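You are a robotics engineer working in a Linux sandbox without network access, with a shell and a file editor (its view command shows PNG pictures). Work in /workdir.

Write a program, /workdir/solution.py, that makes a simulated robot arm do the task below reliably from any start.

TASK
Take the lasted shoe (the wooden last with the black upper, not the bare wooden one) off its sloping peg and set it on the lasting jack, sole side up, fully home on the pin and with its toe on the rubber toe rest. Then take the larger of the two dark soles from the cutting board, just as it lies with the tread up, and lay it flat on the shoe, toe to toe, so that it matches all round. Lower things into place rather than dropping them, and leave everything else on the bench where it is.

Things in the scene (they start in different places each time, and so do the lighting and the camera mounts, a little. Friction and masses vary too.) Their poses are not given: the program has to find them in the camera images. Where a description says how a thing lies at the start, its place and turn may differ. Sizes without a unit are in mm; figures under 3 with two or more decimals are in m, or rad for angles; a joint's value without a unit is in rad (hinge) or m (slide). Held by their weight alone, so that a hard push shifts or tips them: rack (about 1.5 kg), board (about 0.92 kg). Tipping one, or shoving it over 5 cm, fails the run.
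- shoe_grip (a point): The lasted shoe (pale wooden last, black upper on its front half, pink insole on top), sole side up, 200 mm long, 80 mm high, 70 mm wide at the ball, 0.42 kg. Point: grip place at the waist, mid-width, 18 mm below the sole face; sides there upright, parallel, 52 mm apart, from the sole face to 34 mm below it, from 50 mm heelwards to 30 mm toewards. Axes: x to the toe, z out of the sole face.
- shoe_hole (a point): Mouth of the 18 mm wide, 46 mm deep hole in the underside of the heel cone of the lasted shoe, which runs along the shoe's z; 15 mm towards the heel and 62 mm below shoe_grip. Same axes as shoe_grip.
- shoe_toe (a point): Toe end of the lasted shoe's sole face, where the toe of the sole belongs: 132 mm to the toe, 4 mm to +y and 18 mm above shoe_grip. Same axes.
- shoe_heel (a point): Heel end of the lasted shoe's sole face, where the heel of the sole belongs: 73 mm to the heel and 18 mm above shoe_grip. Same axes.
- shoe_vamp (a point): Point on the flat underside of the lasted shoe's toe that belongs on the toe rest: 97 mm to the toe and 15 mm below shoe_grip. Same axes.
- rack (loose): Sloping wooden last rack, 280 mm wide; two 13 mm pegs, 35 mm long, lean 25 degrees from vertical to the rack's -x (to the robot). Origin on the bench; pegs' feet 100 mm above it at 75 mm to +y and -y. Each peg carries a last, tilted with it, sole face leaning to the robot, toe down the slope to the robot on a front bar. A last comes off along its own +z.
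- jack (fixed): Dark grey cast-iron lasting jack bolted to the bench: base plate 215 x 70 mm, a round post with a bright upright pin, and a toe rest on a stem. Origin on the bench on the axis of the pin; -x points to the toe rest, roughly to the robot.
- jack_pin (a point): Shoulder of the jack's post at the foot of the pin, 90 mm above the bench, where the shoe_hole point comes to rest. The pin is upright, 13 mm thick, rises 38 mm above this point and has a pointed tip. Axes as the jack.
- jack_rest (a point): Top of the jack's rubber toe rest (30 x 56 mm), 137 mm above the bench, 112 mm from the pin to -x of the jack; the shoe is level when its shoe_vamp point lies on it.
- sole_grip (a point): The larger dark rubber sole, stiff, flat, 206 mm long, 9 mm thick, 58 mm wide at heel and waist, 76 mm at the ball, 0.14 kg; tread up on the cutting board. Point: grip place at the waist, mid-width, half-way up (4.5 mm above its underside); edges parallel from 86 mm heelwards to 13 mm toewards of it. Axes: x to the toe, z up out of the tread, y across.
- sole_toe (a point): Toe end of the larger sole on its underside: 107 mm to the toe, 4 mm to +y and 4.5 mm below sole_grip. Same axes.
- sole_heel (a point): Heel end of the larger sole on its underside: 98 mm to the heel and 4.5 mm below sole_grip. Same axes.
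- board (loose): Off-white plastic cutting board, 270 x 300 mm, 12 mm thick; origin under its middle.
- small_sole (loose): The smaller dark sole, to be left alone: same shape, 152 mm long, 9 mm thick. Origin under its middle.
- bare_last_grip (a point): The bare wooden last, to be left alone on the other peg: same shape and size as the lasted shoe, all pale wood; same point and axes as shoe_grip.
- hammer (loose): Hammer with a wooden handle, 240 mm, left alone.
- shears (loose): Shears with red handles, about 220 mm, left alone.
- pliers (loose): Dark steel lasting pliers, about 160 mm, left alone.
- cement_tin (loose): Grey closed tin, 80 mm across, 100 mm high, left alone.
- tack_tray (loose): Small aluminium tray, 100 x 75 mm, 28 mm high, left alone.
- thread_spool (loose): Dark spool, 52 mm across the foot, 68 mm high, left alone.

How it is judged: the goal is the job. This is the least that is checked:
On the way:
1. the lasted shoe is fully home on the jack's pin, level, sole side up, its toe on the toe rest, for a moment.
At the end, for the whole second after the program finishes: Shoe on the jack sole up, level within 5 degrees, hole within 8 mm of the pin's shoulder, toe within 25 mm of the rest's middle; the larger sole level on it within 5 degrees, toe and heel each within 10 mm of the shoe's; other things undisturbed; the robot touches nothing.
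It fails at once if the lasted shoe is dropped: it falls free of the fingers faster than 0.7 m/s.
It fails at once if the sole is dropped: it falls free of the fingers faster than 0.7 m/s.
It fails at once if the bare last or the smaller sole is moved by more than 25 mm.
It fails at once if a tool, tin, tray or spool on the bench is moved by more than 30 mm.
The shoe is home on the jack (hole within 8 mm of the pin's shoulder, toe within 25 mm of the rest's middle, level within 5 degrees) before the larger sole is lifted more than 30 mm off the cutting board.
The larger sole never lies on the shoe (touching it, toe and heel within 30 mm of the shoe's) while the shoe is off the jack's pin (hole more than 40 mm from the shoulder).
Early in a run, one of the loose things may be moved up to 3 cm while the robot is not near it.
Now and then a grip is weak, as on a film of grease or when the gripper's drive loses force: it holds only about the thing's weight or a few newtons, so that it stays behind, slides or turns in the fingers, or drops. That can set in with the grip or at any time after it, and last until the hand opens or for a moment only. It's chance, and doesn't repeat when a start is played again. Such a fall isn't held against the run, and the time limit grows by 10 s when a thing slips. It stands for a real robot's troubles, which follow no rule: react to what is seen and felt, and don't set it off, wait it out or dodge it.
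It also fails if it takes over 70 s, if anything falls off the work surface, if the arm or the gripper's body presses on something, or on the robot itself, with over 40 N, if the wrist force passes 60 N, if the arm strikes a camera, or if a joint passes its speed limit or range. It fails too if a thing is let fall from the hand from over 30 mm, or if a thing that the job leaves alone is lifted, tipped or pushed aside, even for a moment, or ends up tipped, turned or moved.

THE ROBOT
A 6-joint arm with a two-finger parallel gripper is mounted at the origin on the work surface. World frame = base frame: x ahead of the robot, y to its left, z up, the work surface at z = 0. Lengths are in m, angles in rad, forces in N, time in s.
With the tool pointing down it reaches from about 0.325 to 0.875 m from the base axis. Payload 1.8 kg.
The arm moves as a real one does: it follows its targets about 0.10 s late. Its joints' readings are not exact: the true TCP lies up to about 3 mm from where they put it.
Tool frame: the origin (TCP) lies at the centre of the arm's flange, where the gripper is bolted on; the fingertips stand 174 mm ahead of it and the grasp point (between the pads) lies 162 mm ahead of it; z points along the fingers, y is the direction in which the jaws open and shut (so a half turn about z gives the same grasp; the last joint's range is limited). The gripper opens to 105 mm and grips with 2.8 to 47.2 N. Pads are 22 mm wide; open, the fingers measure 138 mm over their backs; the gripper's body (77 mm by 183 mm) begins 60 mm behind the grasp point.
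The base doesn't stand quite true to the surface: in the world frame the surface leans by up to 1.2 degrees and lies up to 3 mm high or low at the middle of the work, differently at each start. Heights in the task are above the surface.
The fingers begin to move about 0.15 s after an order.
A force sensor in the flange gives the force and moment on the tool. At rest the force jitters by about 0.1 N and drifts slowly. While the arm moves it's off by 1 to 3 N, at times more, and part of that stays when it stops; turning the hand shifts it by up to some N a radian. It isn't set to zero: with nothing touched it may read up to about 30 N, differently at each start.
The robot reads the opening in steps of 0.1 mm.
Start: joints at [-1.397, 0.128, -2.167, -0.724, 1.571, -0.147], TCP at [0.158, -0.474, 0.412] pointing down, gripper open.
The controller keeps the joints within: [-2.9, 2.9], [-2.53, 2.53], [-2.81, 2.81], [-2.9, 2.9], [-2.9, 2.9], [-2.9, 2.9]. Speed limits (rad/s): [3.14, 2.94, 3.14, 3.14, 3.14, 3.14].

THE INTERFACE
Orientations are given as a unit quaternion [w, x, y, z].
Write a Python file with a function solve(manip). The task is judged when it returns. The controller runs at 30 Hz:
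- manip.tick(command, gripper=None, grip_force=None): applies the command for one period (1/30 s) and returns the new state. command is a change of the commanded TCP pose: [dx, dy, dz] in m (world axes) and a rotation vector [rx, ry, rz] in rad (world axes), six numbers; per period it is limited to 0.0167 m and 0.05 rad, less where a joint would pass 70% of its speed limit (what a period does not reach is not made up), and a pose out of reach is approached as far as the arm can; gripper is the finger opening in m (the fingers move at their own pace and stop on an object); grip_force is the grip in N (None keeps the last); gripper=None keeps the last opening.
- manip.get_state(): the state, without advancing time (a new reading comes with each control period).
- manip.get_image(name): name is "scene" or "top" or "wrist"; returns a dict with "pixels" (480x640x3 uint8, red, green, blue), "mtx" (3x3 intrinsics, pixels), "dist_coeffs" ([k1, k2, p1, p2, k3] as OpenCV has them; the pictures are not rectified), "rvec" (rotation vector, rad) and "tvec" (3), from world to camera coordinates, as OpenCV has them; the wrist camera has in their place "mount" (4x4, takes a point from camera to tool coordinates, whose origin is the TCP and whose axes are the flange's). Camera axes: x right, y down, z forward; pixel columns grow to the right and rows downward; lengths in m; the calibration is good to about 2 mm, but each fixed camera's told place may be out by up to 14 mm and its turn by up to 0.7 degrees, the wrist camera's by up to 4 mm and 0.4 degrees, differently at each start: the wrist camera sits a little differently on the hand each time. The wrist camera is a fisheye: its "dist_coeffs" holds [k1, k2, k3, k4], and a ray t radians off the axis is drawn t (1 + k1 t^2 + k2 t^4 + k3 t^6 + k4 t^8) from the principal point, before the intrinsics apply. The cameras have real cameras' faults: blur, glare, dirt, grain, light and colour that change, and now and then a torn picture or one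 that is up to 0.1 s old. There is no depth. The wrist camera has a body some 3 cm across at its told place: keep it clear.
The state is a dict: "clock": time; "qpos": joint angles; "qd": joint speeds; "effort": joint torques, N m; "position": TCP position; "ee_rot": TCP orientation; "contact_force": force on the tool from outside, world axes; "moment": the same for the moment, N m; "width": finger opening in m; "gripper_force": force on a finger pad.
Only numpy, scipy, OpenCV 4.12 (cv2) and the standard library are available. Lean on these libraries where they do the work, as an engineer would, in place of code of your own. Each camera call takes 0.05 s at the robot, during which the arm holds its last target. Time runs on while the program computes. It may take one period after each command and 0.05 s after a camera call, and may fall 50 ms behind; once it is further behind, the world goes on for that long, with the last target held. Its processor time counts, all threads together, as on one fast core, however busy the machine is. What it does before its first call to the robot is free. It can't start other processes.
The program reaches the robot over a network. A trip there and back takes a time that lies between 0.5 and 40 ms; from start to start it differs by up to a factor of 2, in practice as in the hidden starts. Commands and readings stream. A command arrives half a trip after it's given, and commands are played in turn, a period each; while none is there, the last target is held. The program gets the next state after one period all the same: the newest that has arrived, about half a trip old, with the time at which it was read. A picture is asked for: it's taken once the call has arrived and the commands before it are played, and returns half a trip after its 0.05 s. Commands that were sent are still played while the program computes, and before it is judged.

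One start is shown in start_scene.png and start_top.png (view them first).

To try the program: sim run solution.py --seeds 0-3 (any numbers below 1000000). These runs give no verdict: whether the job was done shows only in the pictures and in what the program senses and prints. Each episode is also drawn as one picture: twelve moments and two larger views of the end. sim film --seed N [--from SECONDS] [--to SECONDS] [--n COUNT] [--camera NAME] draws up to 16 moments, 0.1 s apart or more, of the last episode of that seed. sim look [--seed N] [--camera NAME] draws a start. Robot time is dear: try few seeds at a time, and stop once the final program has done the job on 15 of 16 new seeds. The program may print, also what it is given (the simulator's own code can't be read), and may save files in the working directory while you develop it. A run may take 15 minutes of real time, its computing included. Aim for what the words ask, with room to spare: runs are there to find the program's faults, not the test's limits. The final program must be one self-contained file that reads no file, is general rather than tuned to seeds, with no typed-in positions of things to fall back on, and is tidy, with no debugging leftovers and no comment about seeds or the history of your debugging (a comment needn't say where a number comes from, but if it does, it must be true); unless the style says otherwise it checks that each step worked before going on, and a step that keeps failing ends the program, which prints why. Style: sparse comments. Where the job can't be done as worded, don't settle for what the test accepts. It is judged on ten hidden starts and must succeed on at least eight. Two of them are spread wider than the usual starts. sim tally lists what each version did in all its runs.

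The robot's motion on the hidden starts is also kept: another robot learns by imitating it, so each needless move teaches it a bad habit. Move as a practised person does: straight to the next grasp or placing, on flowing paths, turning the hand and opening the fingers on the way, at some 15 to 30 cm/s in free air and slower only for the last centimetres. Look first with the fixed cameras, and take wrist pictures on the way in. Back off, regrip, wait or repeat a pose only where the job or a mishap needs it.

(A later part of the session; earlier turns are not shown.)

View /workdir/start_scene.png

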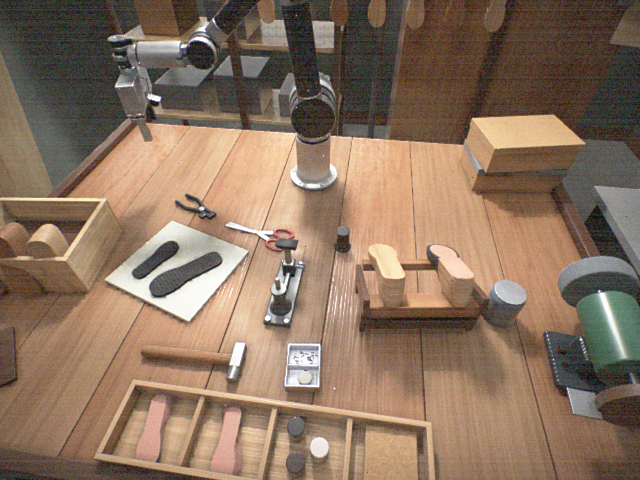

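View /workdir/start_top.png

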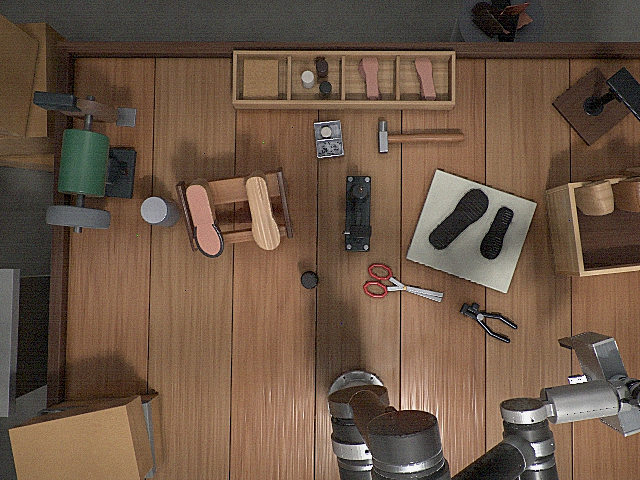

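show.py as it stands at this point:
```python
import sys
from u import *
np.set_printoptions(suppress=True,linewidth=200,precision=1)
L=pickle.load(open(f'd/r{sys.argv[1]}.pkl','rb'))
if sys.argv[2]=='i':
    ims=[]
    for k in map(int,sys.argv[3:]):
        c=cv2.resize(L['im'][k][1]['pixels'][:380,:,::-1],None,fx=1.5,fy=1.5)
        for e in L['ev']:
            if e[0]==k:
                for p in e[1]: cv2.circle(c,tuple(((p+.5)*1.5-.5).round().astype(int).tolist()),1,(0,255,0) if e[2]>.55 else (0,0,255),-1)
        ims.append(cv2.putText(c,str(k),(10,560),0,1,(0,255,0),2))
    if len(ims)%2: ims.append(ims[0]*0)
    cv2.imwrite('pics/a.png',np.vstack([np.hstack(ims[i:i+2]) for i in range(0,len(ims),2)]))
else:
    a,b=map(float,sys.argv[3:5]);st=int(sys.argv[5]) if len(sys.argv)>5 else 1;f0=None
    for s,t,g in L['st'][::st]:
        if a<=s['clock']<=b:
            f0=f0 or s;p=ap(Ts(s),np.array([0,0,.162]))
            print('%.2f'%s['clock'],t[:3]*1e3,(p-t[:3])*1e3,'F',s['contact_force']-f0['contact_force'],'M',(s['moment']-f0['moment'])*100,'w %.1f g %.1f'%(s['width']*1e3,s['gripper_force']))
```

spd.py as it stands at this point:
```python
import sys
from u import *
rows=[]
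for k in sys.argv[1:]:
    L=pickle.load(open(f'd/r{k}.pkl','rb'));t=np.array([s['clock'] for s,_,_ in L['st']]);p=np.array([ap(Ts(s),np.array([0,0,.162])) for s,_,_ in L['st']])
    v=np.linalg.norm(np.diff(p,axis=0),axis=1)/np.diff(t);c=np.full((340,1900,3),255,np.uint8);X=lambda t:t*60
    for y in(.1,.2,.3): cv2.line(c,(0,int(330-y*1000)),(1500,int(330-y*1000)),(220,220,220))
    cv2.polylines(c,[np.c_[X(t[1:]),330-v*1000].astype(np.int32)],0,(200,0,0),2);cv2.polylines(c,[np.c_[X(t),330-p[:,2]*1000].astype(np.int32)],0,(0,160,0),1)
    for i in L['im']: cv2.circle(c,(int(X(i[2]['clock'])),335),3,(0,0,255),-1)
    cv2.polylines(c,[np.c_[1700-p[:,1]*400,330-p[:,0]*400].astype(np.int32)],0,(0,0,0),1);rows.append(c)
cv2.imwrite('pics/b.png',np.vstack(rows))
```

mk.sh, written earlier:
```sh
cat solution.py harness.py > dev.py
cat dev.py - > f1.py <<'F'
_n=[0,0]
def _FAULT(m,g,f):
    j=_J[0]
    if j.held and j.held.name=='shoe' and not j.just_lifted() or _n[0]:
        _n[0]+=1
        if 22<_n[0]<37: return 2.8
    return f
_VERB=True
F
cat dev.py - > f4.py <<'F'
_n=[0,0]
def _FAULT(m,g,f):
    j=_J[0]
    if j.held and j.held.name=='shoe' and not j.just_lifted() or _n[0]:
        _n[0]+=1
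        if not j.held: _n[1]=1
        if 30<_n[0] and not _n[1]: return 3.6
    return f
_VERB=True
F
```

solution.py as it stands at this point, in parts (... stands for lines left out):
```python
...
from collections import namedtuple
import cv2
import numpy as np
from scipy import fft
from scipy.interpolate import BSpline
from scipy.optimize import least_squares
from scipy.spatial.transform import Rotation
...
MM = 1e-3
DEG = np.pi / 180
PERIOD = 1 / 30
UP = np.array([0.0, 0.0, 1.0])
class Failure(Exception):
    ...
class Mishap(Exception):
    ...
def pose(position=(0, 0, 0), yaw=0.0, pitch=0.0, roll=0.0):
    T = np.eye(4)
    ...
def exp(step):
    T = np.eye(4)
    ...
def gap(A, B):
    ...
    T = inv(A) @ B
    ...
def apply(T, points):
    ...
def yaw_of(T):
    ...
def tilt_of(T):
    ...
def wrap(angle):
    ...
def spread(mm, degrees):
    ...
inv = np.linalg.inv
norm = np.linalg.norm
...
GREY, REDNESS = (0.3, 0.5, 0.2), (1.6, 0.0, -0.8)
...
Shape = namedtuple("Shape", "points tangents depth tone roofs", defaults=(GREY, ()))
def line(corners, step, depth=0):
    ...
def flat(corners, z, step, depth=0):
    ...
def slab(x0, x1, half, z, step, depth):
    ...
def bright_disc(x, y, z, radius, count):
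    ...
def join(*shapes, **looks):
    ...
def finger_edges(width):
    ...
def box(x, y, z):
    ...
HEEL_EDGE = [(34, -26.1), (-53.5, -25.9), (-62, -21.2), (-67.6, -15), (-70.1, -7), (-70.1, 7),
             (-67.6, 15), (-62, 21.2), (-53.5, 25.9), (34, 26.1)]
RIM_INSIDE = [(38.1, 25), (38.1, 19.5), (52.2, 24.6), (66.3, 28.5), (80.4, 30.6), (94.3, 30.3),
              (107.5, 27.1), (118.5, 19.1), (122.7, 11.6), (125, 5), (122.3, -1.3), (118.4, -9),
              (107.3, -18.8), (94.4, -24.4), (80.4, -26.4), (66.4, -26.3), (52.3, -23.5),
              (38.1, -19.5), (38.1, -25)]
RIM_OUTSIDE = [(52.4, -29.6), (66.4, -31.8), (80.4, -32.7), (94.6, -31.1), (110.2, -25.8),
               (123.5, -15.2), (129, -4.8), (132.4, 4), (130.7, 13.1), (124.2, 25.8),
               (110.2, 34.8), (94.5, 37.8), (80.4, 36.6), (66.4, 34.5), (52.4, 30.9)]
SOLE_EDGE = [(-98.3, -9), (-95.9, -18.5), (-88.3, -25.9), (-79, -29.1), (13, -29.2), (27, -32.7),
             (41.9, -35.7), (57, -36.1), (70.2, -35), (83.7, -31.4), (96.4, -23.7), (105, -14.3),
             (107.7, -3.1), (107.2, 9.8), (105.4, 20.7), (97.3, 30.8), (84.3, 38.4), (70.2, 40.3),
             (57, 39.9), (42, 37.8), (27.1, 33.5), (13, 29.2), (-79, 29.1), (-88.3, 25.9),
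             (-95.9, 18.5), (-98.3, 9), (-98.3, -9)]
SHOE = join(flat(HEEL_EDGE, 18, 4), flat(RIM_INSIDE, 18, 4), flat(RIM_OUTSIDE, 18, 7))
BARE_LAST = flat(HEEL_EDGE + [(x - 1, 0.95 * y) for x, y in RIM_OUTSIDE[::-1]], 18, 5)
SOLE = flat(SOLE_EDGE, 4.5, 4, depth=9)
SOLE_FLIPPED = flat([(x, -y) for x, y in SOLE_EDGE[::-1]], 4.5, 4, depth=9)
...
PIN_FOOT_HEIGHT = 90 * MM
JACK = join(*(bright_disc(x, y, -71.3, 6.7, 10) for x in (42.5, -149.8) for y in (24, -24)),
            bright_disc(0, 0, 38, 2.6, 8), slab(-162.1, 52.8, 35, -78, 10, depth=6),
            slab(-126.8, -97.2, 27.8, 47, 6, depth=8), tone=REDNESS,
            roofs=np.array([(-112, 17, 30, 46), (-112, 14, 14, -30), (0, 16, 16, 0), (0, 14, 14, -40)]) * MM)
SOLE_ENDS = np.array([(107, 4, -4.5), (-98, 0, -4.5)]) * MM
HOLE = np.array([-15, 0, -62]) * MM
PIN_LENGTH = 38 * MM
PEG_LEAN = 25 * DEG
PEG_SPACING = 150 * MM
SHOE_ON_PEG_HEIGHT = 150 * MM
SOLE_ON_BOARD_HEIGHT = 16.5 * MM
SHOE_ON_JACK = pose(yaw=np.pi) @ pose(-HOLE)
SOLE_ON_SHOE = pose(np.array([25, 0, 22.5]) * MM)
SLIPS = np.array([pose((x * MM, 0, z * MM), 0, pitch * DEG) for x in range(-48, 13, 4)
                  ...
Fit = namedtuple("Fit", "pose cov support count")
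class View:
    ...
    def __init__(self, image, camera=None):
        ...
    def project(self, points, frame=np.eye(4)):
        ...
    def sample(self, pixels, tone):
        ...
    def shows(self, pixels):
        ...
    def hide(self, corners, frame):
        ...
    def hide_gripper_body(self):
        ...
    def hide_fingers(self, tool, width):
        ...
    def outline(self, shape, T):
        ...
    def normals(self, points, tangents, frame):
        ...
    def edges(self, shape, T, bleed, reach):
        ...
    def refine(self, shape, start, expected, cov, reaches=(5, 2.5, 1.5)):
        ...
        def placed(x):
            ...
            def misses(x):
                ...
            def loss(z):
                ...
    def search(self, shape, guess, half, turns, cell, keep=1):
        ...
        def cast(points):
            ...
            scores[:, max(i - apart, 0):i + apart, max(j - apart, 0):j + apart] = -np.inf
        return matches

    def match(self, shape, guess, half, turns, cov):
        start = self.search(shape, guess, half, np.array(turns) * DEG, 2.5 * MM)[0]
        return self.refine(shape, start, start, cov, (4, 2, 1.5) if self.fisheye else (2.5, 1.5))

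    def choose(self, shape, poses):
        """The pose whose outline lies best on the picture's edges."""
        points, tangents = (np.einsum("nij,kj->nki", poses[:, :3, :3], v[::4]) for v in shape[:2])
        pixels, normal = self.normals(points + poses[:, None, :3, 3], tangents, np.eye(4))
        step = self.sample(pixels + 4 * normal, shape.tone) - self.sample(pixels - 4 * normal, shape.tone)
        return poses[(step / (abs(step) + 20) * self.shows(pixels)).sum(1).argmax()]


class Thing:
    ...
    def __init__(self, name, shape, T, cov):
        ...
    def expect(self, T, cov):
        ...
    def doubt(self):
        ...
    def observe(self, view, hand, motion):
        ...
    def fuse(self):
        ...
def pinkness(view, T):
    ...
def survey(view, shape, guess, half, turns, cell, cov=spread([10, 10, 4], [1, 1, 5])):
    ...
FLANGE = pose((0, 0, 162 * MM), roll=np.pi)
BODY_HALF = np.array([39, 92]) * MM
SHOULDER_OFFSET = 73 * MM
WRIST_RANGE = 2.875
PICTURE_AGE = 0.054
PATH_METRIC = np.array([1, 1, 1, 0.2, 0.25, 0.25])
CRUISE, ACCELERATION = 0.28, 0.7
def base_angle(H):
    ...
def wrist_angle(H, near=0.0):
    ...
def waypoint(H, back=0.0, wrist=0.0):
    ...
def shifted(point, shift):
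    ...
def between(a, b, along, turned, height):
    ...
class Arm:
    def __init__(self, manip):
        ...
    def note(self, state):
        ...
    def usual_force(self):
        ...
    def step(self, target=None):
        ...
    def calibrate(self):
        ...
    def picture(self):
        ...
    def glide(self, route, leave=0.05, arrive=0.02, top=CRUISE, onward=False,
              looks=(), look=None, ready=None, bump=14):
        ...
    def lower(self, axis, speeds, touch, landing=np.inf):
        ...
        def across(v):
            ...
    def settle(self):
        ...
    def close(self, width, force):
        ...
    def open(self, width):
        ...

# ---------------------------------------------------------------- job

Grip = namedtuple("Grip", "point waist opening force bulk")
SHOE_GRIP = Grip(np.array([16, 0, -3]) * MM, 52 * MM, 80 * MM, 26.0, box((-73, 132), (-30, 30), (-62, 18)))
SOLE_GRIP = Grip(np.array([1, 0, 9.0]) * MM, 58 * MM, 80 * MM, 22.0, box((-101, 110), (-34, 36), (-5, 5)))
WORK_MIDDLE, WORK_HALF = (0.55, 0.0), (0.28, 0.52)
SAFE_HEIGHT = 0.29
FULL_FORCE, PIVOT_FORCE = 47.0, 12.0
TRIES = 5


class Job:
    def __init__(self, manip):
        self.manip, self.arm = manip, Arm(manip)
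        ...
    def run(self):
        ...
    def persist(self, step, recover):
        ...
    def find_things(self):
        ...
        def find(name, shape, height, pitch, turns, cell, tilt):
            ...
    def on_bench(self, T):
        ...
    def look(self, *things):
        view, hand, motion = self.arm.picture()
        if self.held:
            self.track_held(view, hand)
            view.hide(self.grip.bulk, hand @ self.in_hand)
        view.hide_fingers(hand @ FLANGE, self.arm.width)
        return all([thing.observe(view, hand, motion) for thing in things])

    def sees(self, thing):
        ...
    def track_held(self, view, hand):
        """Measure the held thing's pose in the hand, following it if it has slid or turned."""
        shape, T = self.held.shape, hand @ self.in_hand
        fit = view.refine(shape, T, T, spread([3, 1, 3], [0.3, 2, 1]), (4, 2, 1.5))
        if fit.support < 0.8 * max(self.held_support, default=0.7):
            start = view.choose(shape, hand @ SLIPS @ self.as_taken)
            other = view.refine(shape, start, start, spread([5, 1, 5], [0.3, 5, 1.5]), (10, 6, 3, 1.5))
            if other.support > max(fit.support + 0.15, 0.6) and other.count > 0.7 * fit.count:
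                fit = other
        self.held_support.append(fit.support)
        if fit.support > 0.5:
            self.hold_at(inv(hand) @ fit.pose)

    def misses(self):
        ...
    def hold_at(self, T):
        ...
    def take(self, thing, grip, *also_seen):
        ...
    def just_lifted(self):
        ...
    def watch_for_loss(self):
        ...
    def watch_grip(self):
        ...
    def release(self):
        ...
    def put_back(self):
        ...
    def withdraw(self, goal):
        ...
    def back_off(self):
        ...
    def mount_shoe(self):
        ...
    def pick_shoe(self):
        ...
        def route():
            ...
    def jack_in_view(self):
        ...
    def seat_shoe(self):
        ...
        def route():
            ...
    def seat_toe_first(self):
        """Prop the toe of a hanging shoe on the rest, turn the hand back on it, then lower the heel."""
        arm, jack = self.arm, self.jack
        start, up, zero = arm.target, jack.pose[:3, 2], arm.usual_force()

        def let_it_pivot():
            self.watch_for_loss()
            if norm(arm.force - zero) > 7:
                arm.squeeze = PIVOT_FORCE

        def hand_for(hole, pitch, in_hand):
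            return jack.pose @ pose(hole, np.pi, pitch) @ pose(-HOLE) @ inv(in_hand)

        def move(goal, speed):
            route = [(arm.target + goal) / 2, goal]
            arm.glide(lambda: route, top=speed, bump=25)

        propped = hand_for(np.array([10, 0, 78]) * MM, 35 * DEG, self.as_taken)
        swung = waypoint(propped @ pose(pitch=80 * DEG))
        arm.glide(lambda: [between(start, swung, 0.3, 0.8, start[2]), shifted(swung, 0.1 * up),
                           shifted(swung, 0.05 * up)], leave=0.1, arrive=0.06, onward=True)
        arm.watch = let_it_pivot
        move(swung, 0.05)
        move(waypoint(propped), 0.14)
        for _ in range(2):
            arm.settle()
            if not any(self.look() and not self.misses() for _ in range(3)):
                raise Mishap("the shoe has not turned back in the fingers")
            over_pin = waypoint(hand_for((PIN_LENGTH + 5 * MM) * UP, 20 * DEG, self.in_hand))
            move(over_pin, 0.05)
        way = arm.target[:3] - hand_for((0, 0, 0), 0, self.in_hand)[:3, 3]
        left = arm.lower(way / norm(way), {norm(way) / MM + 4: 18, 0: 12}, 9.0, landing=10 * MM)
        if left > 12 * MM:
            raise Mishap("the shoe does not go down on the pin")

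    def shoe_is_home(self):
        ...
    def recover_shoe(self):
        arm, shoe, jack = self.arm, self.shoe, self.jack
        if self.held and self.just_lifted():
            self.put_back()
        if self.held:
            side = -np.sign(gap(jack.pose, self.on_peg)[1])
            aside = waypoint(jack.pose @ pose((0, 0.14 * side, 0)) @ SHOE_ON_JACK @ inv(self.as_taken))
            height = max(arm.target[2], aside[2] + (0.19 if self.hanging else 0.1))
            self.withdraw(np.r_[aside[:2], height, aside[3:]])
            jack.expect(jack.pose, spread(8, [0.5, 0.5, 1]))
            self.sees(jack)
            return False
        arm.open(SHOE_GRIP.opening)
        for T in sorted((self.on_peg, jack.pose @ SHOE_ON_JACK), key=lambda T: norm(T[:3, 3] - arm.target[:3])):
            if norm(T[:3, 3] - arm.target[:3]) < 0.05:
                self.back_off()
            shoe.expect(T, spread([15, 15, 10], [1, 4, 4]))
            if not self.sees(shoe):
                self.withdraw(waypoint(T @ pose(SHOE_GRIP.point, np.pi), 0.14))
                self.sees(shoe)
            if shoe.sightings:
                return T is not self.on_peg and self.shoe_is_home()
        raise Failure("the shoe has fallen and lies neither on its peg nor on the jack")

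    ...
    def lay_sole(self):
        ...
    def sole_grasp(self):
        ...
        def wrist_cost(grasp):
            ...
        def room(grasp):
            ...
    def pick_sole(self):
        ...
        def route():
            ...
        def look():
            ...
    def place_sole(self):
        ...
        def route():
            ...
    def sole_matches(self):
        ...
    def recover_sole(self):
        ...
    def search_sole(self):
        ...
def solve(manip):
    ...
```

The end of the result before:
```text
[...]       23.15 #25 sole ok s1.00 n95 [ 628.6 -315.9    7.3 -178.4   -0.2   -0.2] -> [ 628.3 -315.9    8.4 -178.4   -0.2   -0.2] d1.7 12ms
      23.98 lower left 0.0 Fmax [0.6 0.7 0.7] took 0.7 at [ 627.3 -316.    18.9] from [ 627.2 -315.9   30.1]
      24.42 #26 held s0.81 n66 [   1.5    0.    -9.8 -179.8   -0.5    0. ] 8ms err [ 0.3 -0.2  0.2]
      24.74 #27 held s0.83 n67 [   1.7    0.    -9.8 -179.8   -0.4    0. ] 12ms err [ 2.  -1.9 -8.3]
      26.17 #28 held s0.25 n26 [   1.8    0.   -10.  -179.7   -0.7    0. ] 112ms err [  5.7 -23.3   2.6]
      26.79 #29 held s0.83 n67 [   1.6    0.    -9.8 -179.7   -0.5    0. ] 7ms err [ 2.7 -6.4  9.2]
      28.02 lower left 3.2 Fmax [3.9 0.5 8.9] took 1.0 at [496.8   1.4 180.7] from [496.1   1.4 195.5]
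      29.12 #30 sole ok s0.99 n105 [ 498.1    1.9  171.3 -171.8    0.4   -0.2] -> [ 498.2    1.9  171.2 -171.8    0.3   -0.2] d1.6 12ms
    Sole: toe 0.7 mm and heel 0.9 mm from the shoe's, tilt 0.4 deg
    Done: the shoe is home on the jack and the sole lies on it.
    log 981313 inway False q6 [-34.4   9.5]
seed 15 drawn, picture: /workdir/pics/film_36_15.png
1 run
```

```bash
cd /workdir && python3 show.py 981313 i 15 16 28 30
```

View /workdir/pics/a.png

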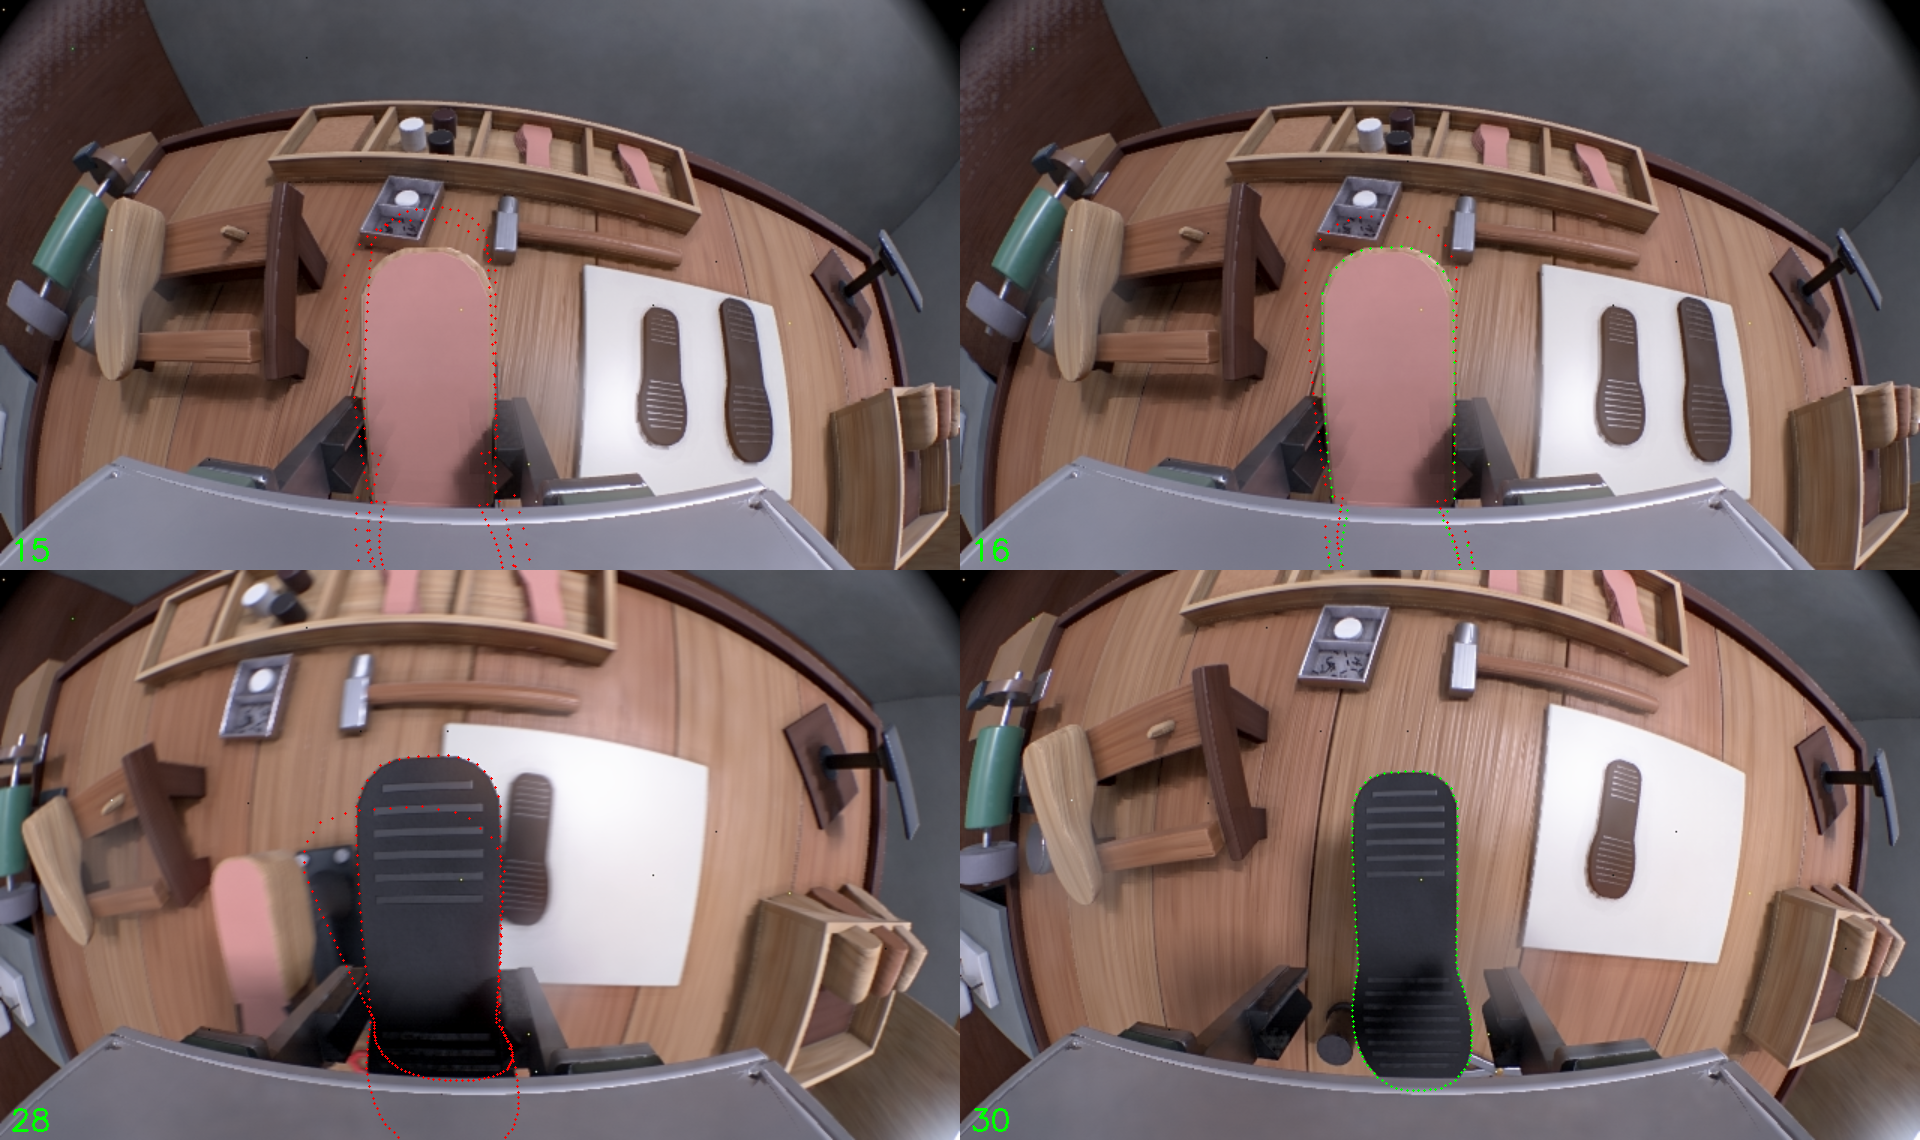

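```bash
cd /workdir && python3 - <<'E'
s=open('solution.py').read()
def rep(a,b):
    global s
    assert s.count(a)==1,a
    s=s.replace(a,b)
rep("""        if fit.support < 0.8 * max(self.held_support, default=0.7):
""","""        alarmed = self.arm.squeeze != self.grip.force
        if fit.support < (0.8 if alarmed else 0.62) * max(self.held_support, default=0.85):
""")
rep("""            move(over_pin, 0.05)
""","""            move(over_pin, 0.05)
        self.hanging = False
""")
rep("""        if left > 12 * MM:
            raise Mishap("the shoe does not go down on the pin")
""","""        if left > 12 * MM:
            raise Mishap("the shoe does not go down on the pin")
        self.hold_at(inv(arm.hand) @ jack.pose @ SHOE_ON_JACK)
""")
rep("""        if self.held:
            side = -np.sign(gap(jack.pose, self.on_peg)[1])
            aside = waypoint(jack.pose @ pose((0, 0.14 * side, 0)) @ SHOE_ON_JACK @ inv(self.as_taken))
            height = max(arm.target[2], aside[2] + (0.19 if self.hanging else 0.1))
            self.withdraw(np.r_[aside[:2], height, aside[3:]])
""","""        if self.held and self.hanging:
            self.withdraw(np.r_[arm.target[:2], HANGING_HEIGHT, arm.target[3:]])
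            return False
        if self.held:
            arm.watch, arm.squeeze = self.watch_grip, FULL_FORCE
            side = -np.sign(gap(jack.pose, self.on_peg)[1])
            aside = waypoint(jack.pose @ pose((0, 0.16 * side, 0)) @ SHOE_ON_JACK @ inv(self.in_hand))
            self.withdraw(np.r_[aside[:2], max(arm.target[2], aside[2] + 0.1), aside[3:]])
""")
rep("SAFE_HEIGHT = 0.29\n","SAFE_HEIGHT, HANGING_HEIGHT = 0.29, 0.34\n")
rep("""        arm.glide(lambda: [between(start, swung, 0.3, 0.8, start[2]), shifted(swung, 0.1 * up),
                           shifted(swung, 0.05 * up)], leave=0.1, arrive=0.06, onward=True)
""","""        route = [between(start, swung, 0.5, 0.7, start[2]), shifted(swung, 0.1 * up), shifted(swung, 0.05 * up)]
        arm.glide(lambda: route, leave=0.1, arrive=0.05, onward=True)
""")
rep("""            route = [(arm.target + goal) / 2, goal]
            arm.glide(lambda: route, top=speed, bump=25)
""","""            straight = [(arm.target + goal) / 2, goal]
            arm.glide(lambda: straight, top=speed, bump=25)
""")
open('solution.py','w').write(s)
E
cat > t6.py <<'E'
from solution import *
import pickle,time
np.set_printoptions(suppress=True,linewidth=200,precision=1)
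L=pickle.load(open('d/r981313.pkl','rb'))
class A: pass
im=L['im'][0][1];told=inv(im['mount'])
fit=View(im,np.eye(4)).refine(finger_edges(L['im'][0][2]['width']),told,told,spread(2.5,.25),(9,5,2.5,1.5));mount=FLANGE@inv(fit.pose)
taken=pose((.0158,0,.002),np.pi)
f=lambda T:np.r_[T[:3,3]*1e3,Rotation.from_matrix(T[:3,:3]).as_euler('ZYX',True)]
for k in (7,8,9,12,15,16,17,18):
    v=View(L['im'][k][1],mount);v.hide_gripper_body()
    t=time.process_time();st=v.choose(SHOE,SLIPS@taken);t=time.process_time()-t
    print(k,'start',f(st),'%d ms'%(t*1e3))
    for cov,re in ((spread([5,1,5],[.3,5,1.5]),(10,6,3,1.5)),(spread([8,1,8],[.3,8,1]),(12,8,5,3,2,1.5)),(spread([8,1,8],[.3,8,1]),(8,8,4,4,2,1.5))):
        o=v.refine(SHOE,st,st,cov,re);print('    %.2f %d'%(o.support,o.count),f(o.pose))
E
OMP_NUM_THREADS=1 python3 t6.py
```

```text
7 start [ 15.6   0.   -0.9 180.    4.    0. ] 82 ms
    0.87 52 [  15.8   -0.2    0.9 -179.9    0.3   -0. ]
    0.87 52 [  15.8   -0.3    1.3 -179.9    0.1   -0. ]
    0.85 51 [  15.8   -0.3    1.3 -179.9    0.1   -0. ]
8 start [ 19.    0.   -6.8 180.   12.    0. ] 84 ms
    0.77 49 [ 15.7   0.4  -2.3 179.8   2.7  -0. ]
    0.84 53 [  15.1   -0.1    0.3 -179.8    0.     0. ]
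    0.83 52 [  15.1   -0.1    0.2 -179.7   -0.1    0. ]
9 start [ 14.8   0.    3.7 180.   40.    0. ] 83 ms
    0.58 64 [ 13.2   0.1   3.7 179.9  41.2  -0. ]
    0.55 62 [ 12.6   0.1   3.  179.8  41.3  -0.1]
    0.54 61 [ 13.1   0.1   3.7 179.8  41.4  -0.1]
12 start [ 10.8   0.    7.7 180.   40.    0. ] 79 ms
    0.32 24 [   8.1   -1.5    4.  -177.4   36.5    1.6]
    0.20 15 [   9.    -1.     4.1 -178.7   37.3    0.8]
    0.19 15 [   9.    -1.     3.9 -178.6   37.9    0.9]
15 start [ 18.9   0.  -17.7 180.  -28.    0. ] 85 ms
    0.31 23 [  23.6    0.3  -16.9 -178.   -26.2   -0.9]
    0.41 31 [  27.2    0.5  -13.  -179.2  -33.5   -0.4]
    0.46 31 [ 17.6   0.1 -12.3 179.8 -23.6   0.1]
16 start [ 19.2   0.  -16.6 180.  -24.    0. ] 81 ms
    0.38 28 [  23.4    0.7  -16.9 -177.5  -25.4   -1. ]
    0.38 28 [  22.1    0.5  -15.3 -178.6  -23.4   -0.6]
    0.41 29 [ 20.7   0.2 -14.7 179.7 -19.1   0.1]
17 start [  3.7   0.  -14.4 180.  -16.    0. ] 81 ms
    0.75 45 [   2.8    0.3  -11.  -179.6  -10.8   -0.1]
    0.78 47 [   3.     0.3  -10.6 -179.9   -9.6   -0. ]
    0.78 47 [   3.     0.3  -10.7 -179.9   -9.6   -0. ]
18 start [  1.4   0.  -12.6 180.  -40.    0. ] 78 ms
    0.93 56 [  -1.4    0.2  -12.3 -179.4  -33.5   -0.3]
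    0.93 56 [  -1.6    0.2  -12.  -179.5  -33.    -0.3]
    0.93 56 [  -1.7    0.2  -12.  -179.6  -32.9   -0.3]
```

```bash
cd /workdir && cat >> t6.py <<'E'
print('----')
def rank(v,shape,poses,stride,d,power):
    points,tangents=(np.einsum("nij,kj->nki",poses[:,:3,:3],x[::stride]) for x in shape[:2])
    pixels,normal=v.normals(points+poses[:,None,:3,3],tangents,np.eye(4))
    step=v.sample(pixels+d*normal,shape.tone)-v.sample(pixels-d*normal,shape.tone)
    sh=v.shows(pixels)
    return np.argsort(-(step/(abs(step)+20)*sh).sum(1)/(sh.sum(1)+1)**power)
for stride,d,power in((4,4,0),(4,4,1),(4,6,.5),(3,4,.7),(4,3,.7)):
  print(stride,d,power)
  for k in (7,8,9,12,15,16,17,18):
    v=View(L['im'][k][1],mount);v.hide_gripper_body();P=SLIPS@taken
    o=[v.refine(SHOE,st,st,spread([8,1,8],[.3,8,1]),(12,8,5,3,2,1.5)) for st in P[rank(v,SHOE,P,stride,d,power)[:6]]]
    print('  ',k,' '.join('%.2f'%x.support for x in o),f(max(o,key=lambda x:x.support).pose))
E
OMP_NUM_THREADS=1 python3 t6.py | sed -n '/----/,$p'
```

```text
----
4 4 0
   7 0.87 0.87 0.87 0.89 0.87 0.87 [  15.7   -0.3    1.5 -179.8   -0.7   -0. ]
   8 0.84 0.78 0.86 0.85 0.78 0.85 [  15.1   -0.1    0.2 -179.8   -0.1    0. ]
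   9 0.55 0.29 0.35 0.54 0.54 0.29 [ 12.6   0.1   3.  179.8  41.3  -0.1]
   12 0.20 0.26 0.25 0.23 0.26 0.19 [   9.1   -1.1    3.6 -178.3   36.2    1. ]
   15 0.41 0.78 0.78 0.78 0.35 0.46 [  3.2   0.1 -10.1 179.8  -8.    0. ]
   16 0.38 0.75 0.75 0.80 0.75 0.77 [  3.2   0.2 -10.3 179.7  -8.    0. ]
   17 0.78 0.80 0.85 0.87 0.80 0.85 [  3.1   0.4 -10.3 180.   -9.5   0. ]
   18 0.93 0.27 0.93 0.95 0.30 0.93 [  -2.     0.4  -13.3 -179.6  -32.7   -0.2]
4 4 1
   7 0.87 0.87 0.87 0.87 0.88 0.88 [  15.7   -0.4    1.9 -179.8   -0.6   -0. ]
   8 0.89 0.87 0.85 0.85 0.85 0.85 [  14.9   -0.1    0.4 -179.5   -1.2   -0.1]
   9 0.35 0.33 0.36 0.38 0.36 0.38 [ 12.4  -0.1   8.8 179.5   1.5   0. ]
   12 0.00 0.33 0.35 0.29 0.27 0.29 [  -4.3    0.4   14.2 -179.9   40.5    0.1]
   15 0.78 0.78 0.78 0.78 0.82 0.78 [  3.2  -0.1  -9.1 179.8  -8.6   0. ]
   16 0.75 0.80 0.75 0.77 0.77 0.75 [  3.2   0.2 -10.3 179.7  -8.    0. ]
   17 0.78 0.80 0.87 0.80 0.85 0.85 [  3.1   0.4 -10.3 180.   -9.5   0. ]
   18 0.92 0.92 0.90 0.92 0.92 0.90 [  -1.9    0.3  -12.5 -179.6  -32.5   -0.2]
4 6 0.5
   7 0.87 0.87 0.87 0.87 0.87 0.88 [  15.7   -0.4    1.9 -179.8   -0.6   -0. ]
   8 0.85 0.85 0.87 0.89 0.87 0.84 [  14.9   -0.1    0.4 -179.5   -1.2   -0.1]
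   9 0.29 0.28 0.36 0.30 0.26 0.33 [ 11.4   0.1  12.5 179.3  -2.4  -0. ]
   12 0.23 0.32 0.22 0.26 0.24 0.24 [  20.3   -0.6   16.2 -179.4    1.9   -0. ]
   15 0.82 0.78 0.39 0.80 0.78 0.80 [  3.2  -0.   -9.1 179.8  -8.7   0. ]
   16 0.80 0.77 0.75 0.77 0.38 0.77 [  3.2   0.2 -10.3 179.7  -8.    0. ]
   17 0.78 0.80 0.87 0.83 0.80 0.87 [  3.1   0.4 -10.3 180.   -9.5   0. ]
   18 0.95 0.93 0.92 0.93 0.93 0.93 [  -2.     0.4  -13.3 -179.6  -32.7   -0.2]
3 4 0.7
   7 0.87 0.87 0.87 0.87 0.88 0.89 [  15.7   -0.3    1.5 -179.8   -0.7   -0. ]
   8 0.85 0.84 0.87 0.89 0.87 0.86 [  14.9   -0.1    0.4 -179.5   -1.2   -0.1]
   9 0.38 0.36 0.54 0.38 0.29 0.33 [ 12.8   0.1   3.3 179.8  41.3  -0.1]
   12 0.26 0.37 0.27 0.21 0.29 0.26 [ -6.7   0.2  10.7 179.9  39.7  -0. ]
   15 0.78 0.77 0.78 0.78 0.78 0.78 [  3.3   0.   -9.5 179.7  -8.    0. ]
   16 0.77 0.78 0.77 0.78 0.82 0.82 [  3.5   0.3 -10.4 179.3  -6.5   0.1]
   17 0.78 0.83 0.78 0.87 0.83 0.85 [  3.1   0.4 -10.3 180.   -9.5   0. ]
   18 0.92 0.90 0.92 0.92 0.92 0.92 [  -1.9    0.3  -12.5 -179.6  -32.5   -0.2]
4 3 0.7
   7 0.87 0.89 0.87 0.89 0.87 0.87 [  15.7   -0.4    1.7 -179.8   -0.4   -0. ]
   8 0.89 0.85 0.87 0.85 0.85 0.87 [  14.9   -0.1    0.4 -179.5   -1.2   -0.1]
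   9 0.54 0.35 0.55 0.42 0.36 0.38 [ 12.6   0.1   3.  179.8  41.3  -0.1]
   12 0.29 0.24 0.32 0.28 0.29 0.30 [  -2.4   -0.2   22.3 -179.7    9.5    0. ]
   15 0.78 0.78 0.78 0.78 0.78 0.78 [  3.2   0.1 -10.1 179.8  -8.    0. ]
   16 0.80 0.77 0.75 0.75 0.77 0.82 [  3.3   0.2 -10.2 179.6  -7.5   0.1]
   17 0.80 0.80 0.78 0.80 0.87 0.83 [  3.1   0.4 -10.3 180.   -9.5   0. ]
   18 0.92 0.90 0.92 0.93 0.90 0.92 [  -1.6    0.2  -12.  -179.5  -33.    -0.3]
```

```bash
cd /workdir && python3 - <<'E'
s=open('solution.py').read()
def rep(a,b):
    global s
    assert s.count(a)==1,a
    s=s.replace(a,b)
rep('''    def choose(self, shape, poses):
        """The pose whose outline lies best on the picture's edges."""''','''    def rank(self, shape, poses):
        """The poses in order of how well their outlines lie on the picture's edges."""''')
rep("""        step = self.sample(pixels + 4 * normal, shape.tone) - self.sample(pixels - 4 * normal, shape.tone)
        return poses[(step / (abs(step) + 20) * self.shows(pixels)).sum(1).argmax()]
""","""        step = self.sample(pixels + 3 * normal, shape.tone) - self.sample(pixels - 3 * normal, shape.tone)
        shown = self.shows(pixels)
        return poses[np.argsort(-(step / (abs(step) + 20) * shown).sum(1) / (shown.sum(1) + 1) ** 0.7)]
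""")
rep("""            start = view.choose(shape, hand @ SLIPS @ self.as_taken)
            other = view.refine(shape, start, start, spread([5, 1, 5], [0.3, 5, 1.5]), (10, 6, 3, 1.5))
""","""            others = [view.refine(shape, T, T, spread([8, 1, 8], [0.3, 8, 1]), (12, 8, 5, 3, 2, 1.5))
                      for T in view.rank(shape, hand @ SLIPS @ self.as_taken)[:2]]
            other = max(others, key=lambda fit: fit.support)
""")
open('solution.py','w').write(s)
E
sh mk.sh; OMP_NUM_THREADS=1 python3 mock.py 0 2 hang;  sim run f4.py --seeds 13 2>&1 | cut -c1-200 | grep -v " jack \| sole ok"
```

```text
0 near 34.6s [-0.  0. -1. -0. -0.  0.] q6 2.28 step 0.015 0.048 {'shoe-jack': 0} ['6.9 s: the shoe has swung toe down in the fingers', '19.3 s: the shoe is not home on the jack']
1 near 41.2s [ 0.  0. -1.  0.  0.  0.] q6 2.88 step 0.015 0.048 {'shoe-jack': 0} ['7.3 s: the shoe has swung toe down in the fingers', '19.7 s: the shoe is not home on the jack', '34.4 s: the sole does not match the shoe']
seed 13: ran (31.08 s, 0.5 s of it while the program computed)
  peaks (forces smoothed over 0.04 s; joint_speed as a share of its limit): {'wrist_N': 13.44, 'joint_speed': 0.46}
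  printed:
      2.79 #2 shoe ok s0.95 n62 [593.2 299.4 149.6 177.4  24.7  -2.4] -> [596.3 303.2 147.3 177.1  24.9  -0.4] d10.2 15ms
      3.49 #3 shoe ok s0.92 n68 [591.8 302.7 147.4 177.3  25.2   0.1] -> [592.7 302.9 147.  177.4  25.   -0.2] d4.5 16ms
      3.98 #4 shoe ok s0.92 n130 [588.7 299.3 149.3 177.3  25.   -0.1] -> [589.9 300.4 148.4 177.3  25.   -0.2] d2.9 12ms
      4.38 #5 shoe ok s0.95 n103 [588.1 299.6 149.2 176.4  24.8  -0.4] -> [588.8 299.6 148.9 176.9  25.1  -0.3] d2.2 12ms
      5.28 lower left 0.0 Fmax [0.6 0.8 0.5] took 0.5 at [575.3 300.4 140.2] from [569.2 300.6 152.9]
      5.74 #6 held s0.90 n54 [ 15.5   0.    2.1 179.7  -0.3   0. ] 7ms err [ 0.4 -0.4  0.2]
      6.13 #7 held s0.88 n53 [ 15.5   0.    1.8 179.6  -0.2   0. ] 24ms err [ 5.7 -2.9 -4.6]
      7.36 #8 held s0.85 n51 [ 15.3   0.    1.7 179.8  -0.8   0. ] 8ms err [-2.1 19.6  1.7]
      7.39 TIGHTEN 0.052095999999999996 3.5953351110219955
      7.62 #9 held s0.73 n46 [  13.6    0.     6.9 -179.7   19.8    0. ] 124ms err [ 1.5 17.7  8.7]
      7.79 #10 held s0.28 n40 [  13.6    0.     6.9 -179.7   19.8    0. ] 127ms err [0.5 6.9 7.1]
      7.95 #11 held s0.00 n0 [  13.6    0.     6.9 -179.7   19.8    0. ] 75ms err [-1.7  4.7  3.3]
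      8.05 #12 held s0.24 n11 [  13.6    0.     6.9 -179.7   19.8    0. ] 123ms err [-3.3  4.2 -0.2]
    8.2 s: the shoe has swung toe down in the fingers
      14.81 #13 held s0.86 n55 [  8.7   0.  -12.3 179.9 -11.6   0. ] 123ms err [ 0.  -0.7  0.4]
      15.57 #14 held s0.91 n58 [  8.4   0.  -12.5 179.8 -11.5   0. ] 7ms err [-0.1 -0.4  1.3]
      18.63 lower left 0.0 Fmax [6.4 2.5 8.1] took 3.0 at [531.6 -32.3 162. ] from [503.5 -39.4 191.3]
      19.00 #15 shoe ok s0.89 n55 [ 540.3  -29.4  148.7 -163.8    0.6    0.2] -> [ 537.2  -30.6  150.4 -163.8    0.3    0.2] d2.7 11ms
    Shoe: hole 2.0 mm beside and -0.2 mm above the pin's foot, tilt 0.6 deg, turn 0.0 deg
      19.39 #16 shoe ok s0.81 n52 [ 540.4  -29.1  148.6 -164.1   -0.3   -0.1] -> [ 537.4  -30.5  150.2 -164.    -0.3   -0.1] d1.9 12ms
      23.54 lower left 0.0 Fmax [0.4 0.7 0.5] took 0.6 at [ 532.7 -296.5   23.6] from [ 533.8 -296.6   35.6]
      23.97 #20 held s0.78 n63 [   1.4    0.    -9.5 -179.9   -0.2    0. ] 8ms err [-1.1 -0.5  0.4]
      24.30 #21 held s0.83 n67 [   1.5    0.    -9.5 -179.9    0.     0. ] 12ms err [ 0.3 -2.1 -7.8]
      26.93 #22 held s0.70 n57 [   1.6    0.   -10.  -180.     0.1    0. ] 8ms err [  1.4 -10.7   3.3]
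      27.48 #23 held s0.64 n52 [  1.5   0.  -10.2 179.9   0.4   0. ] 7ms err [ 2.6 -5.8 12.8]
      28.68 lower left 3.4 Fmax [ 7.8  1.1 12.7] took 0.9 at [512.6 -37.9 183.4] from [512.2 -37.8 198. ]
    Sole: toe 1.0 mm and heel 0.7 mm from the shoe's, tilt 0.2 deg
    log 832071 inway True q6 [-32.2 135. ]
seed 13 drawn, picture: /workdir/pics/film_37_13.png
1 run
```

View /workdir/pics/film_37_13.png

```bash
cd /workdir && python3 spd.py 832071 981313; awk 'length>112{print FILENAME": "FNR": "length}' solution.py; python3 -m pyflakes solution.py 2>&1 | head; cat ends.py; sim tally | tail -30
```

View /workdir/pics/b.png

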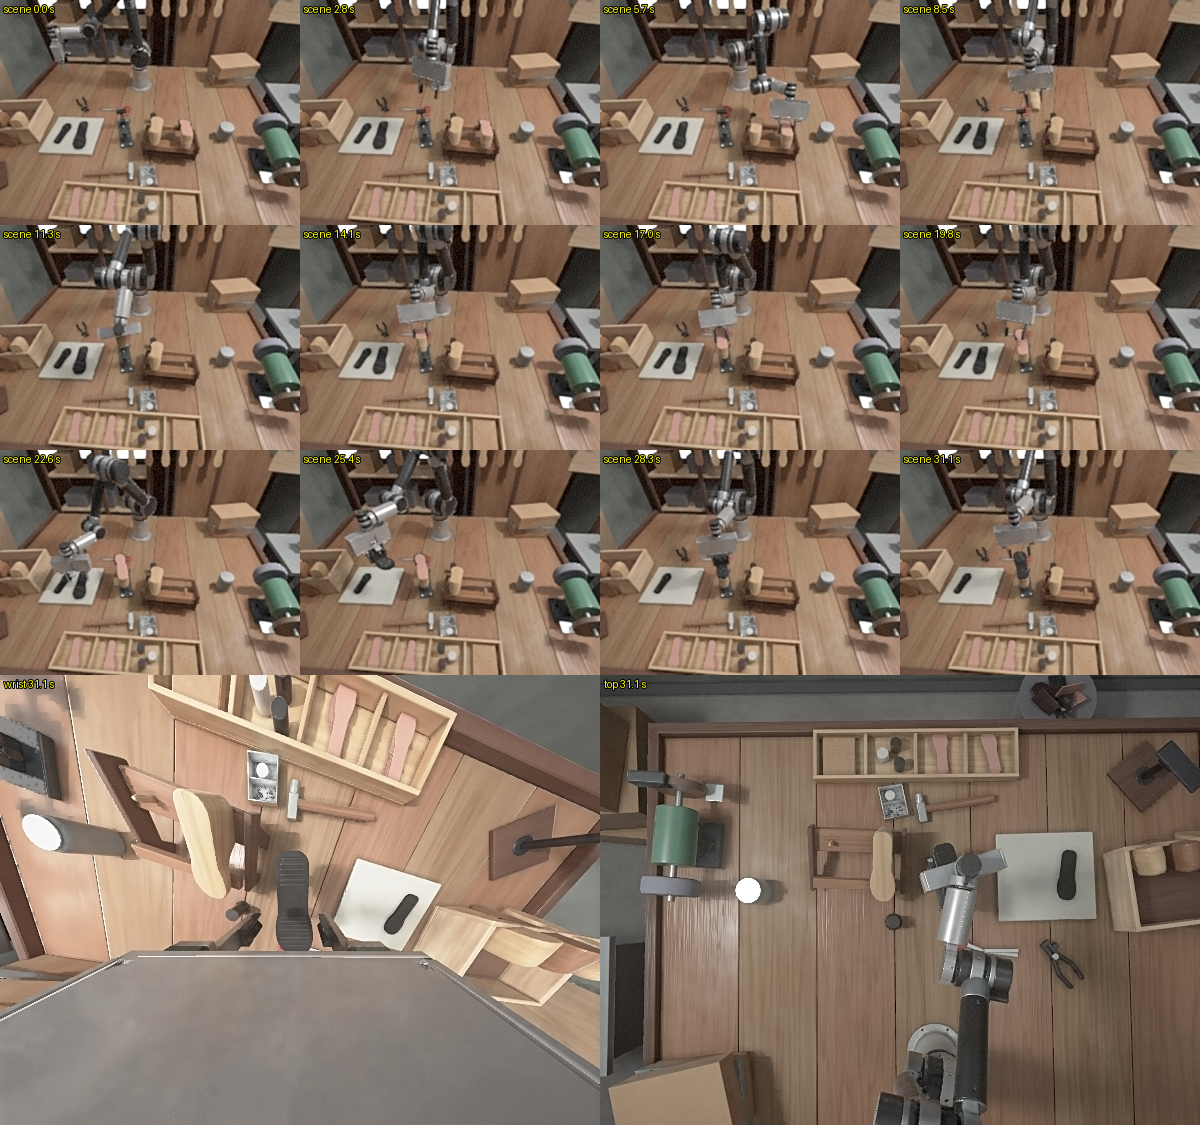

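```text
solution.py: 915: 120
solution.py: 956: 114
solution.py: 995: 122
solution.py: 1021: 116
import sys,cv2,numpy as np
ims=[cv2.imread(f) for f in sys.argv[1:]]
ims=[np.hstack([cv2.resize(i[675:985,130:470],(480,438)),cv2.resize(i[715:965,700:1160],(640,438))]) for i in ims]
if len(ims)%2: ims.append(ims[0]*0)
cv2.imwrite('pics/a.png',np.vstack([np.hstack(ims[k:k+2]) for k in range(0,len(ims),2)]))
versions 1-2: 12 runs
version 3, ex1.py: 1 runs, on seeds 0; peak wrist force 2 N, highest fall 0 mm, largest shift of a thing to be left alone 0 mm
version 4, ex2.py: 1 runs, on seeds 0; peak wrist force 16 N, highest fall 0 mm, largest shift of a thing to be left alone 4 mm
version 5, dev.py: 1 runs, on seeds 0; peak wrist force 10 N, highest fall 0 mm, largest shift of a thing to be left alone 9 mm
version 6, dev.py: 3 runs, on seeds 1,6-7; peak wrist force 24 N, highest fall 0 mm, largest shift of a thing to be left alone 40 mm
version 7, dev.py: 4 runs, on seeds 6-7,10,12; peak wrist force 2 N, highest fall 0 mm, largest shift of a thing to be left alone 0 mm
version 8, dev.py: 4 runs, on seeds 6-7,10,12; peak wrist force 25 N, highest fall 0 mm, largest shift of a thing to be left alone 0 mm
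version 9, dev.py: 6 runs, on seeds 13-18; peak wrist force 12 N, highest fall 2 mm, largest shift of a thing to be left alone 1 mm
version 10, f1.py: 1 runs, on seeds 15; peak wrist force 55 N, highest fall 0 mm, largest shift of a thing to be left alone 0 mm
version 11, f2.py: 1 runs, on seeds 16; peak wrist force 7 N, highest fall 146 mm, largest shift of a thing to be left alone 0 mm
version 12, f3.py: 1 runs, on seeds 17; peak wrist force 9 N, highest fall 0 mm, largest shift of a thing to be left alone 0 mm
version 13, f1.py: 1 runs, on seeds 15; peak wrist force 9 N, highest fall 0 mm, largest shift of a thing to be left alone 0 mm
version 14, f4.py: 1 runs, on seeds 13; peak wrist force 13 N, highest fall 0 mm, largest shift of a thing to be left alone 0 mm
The program as it stands hasn't run.
```

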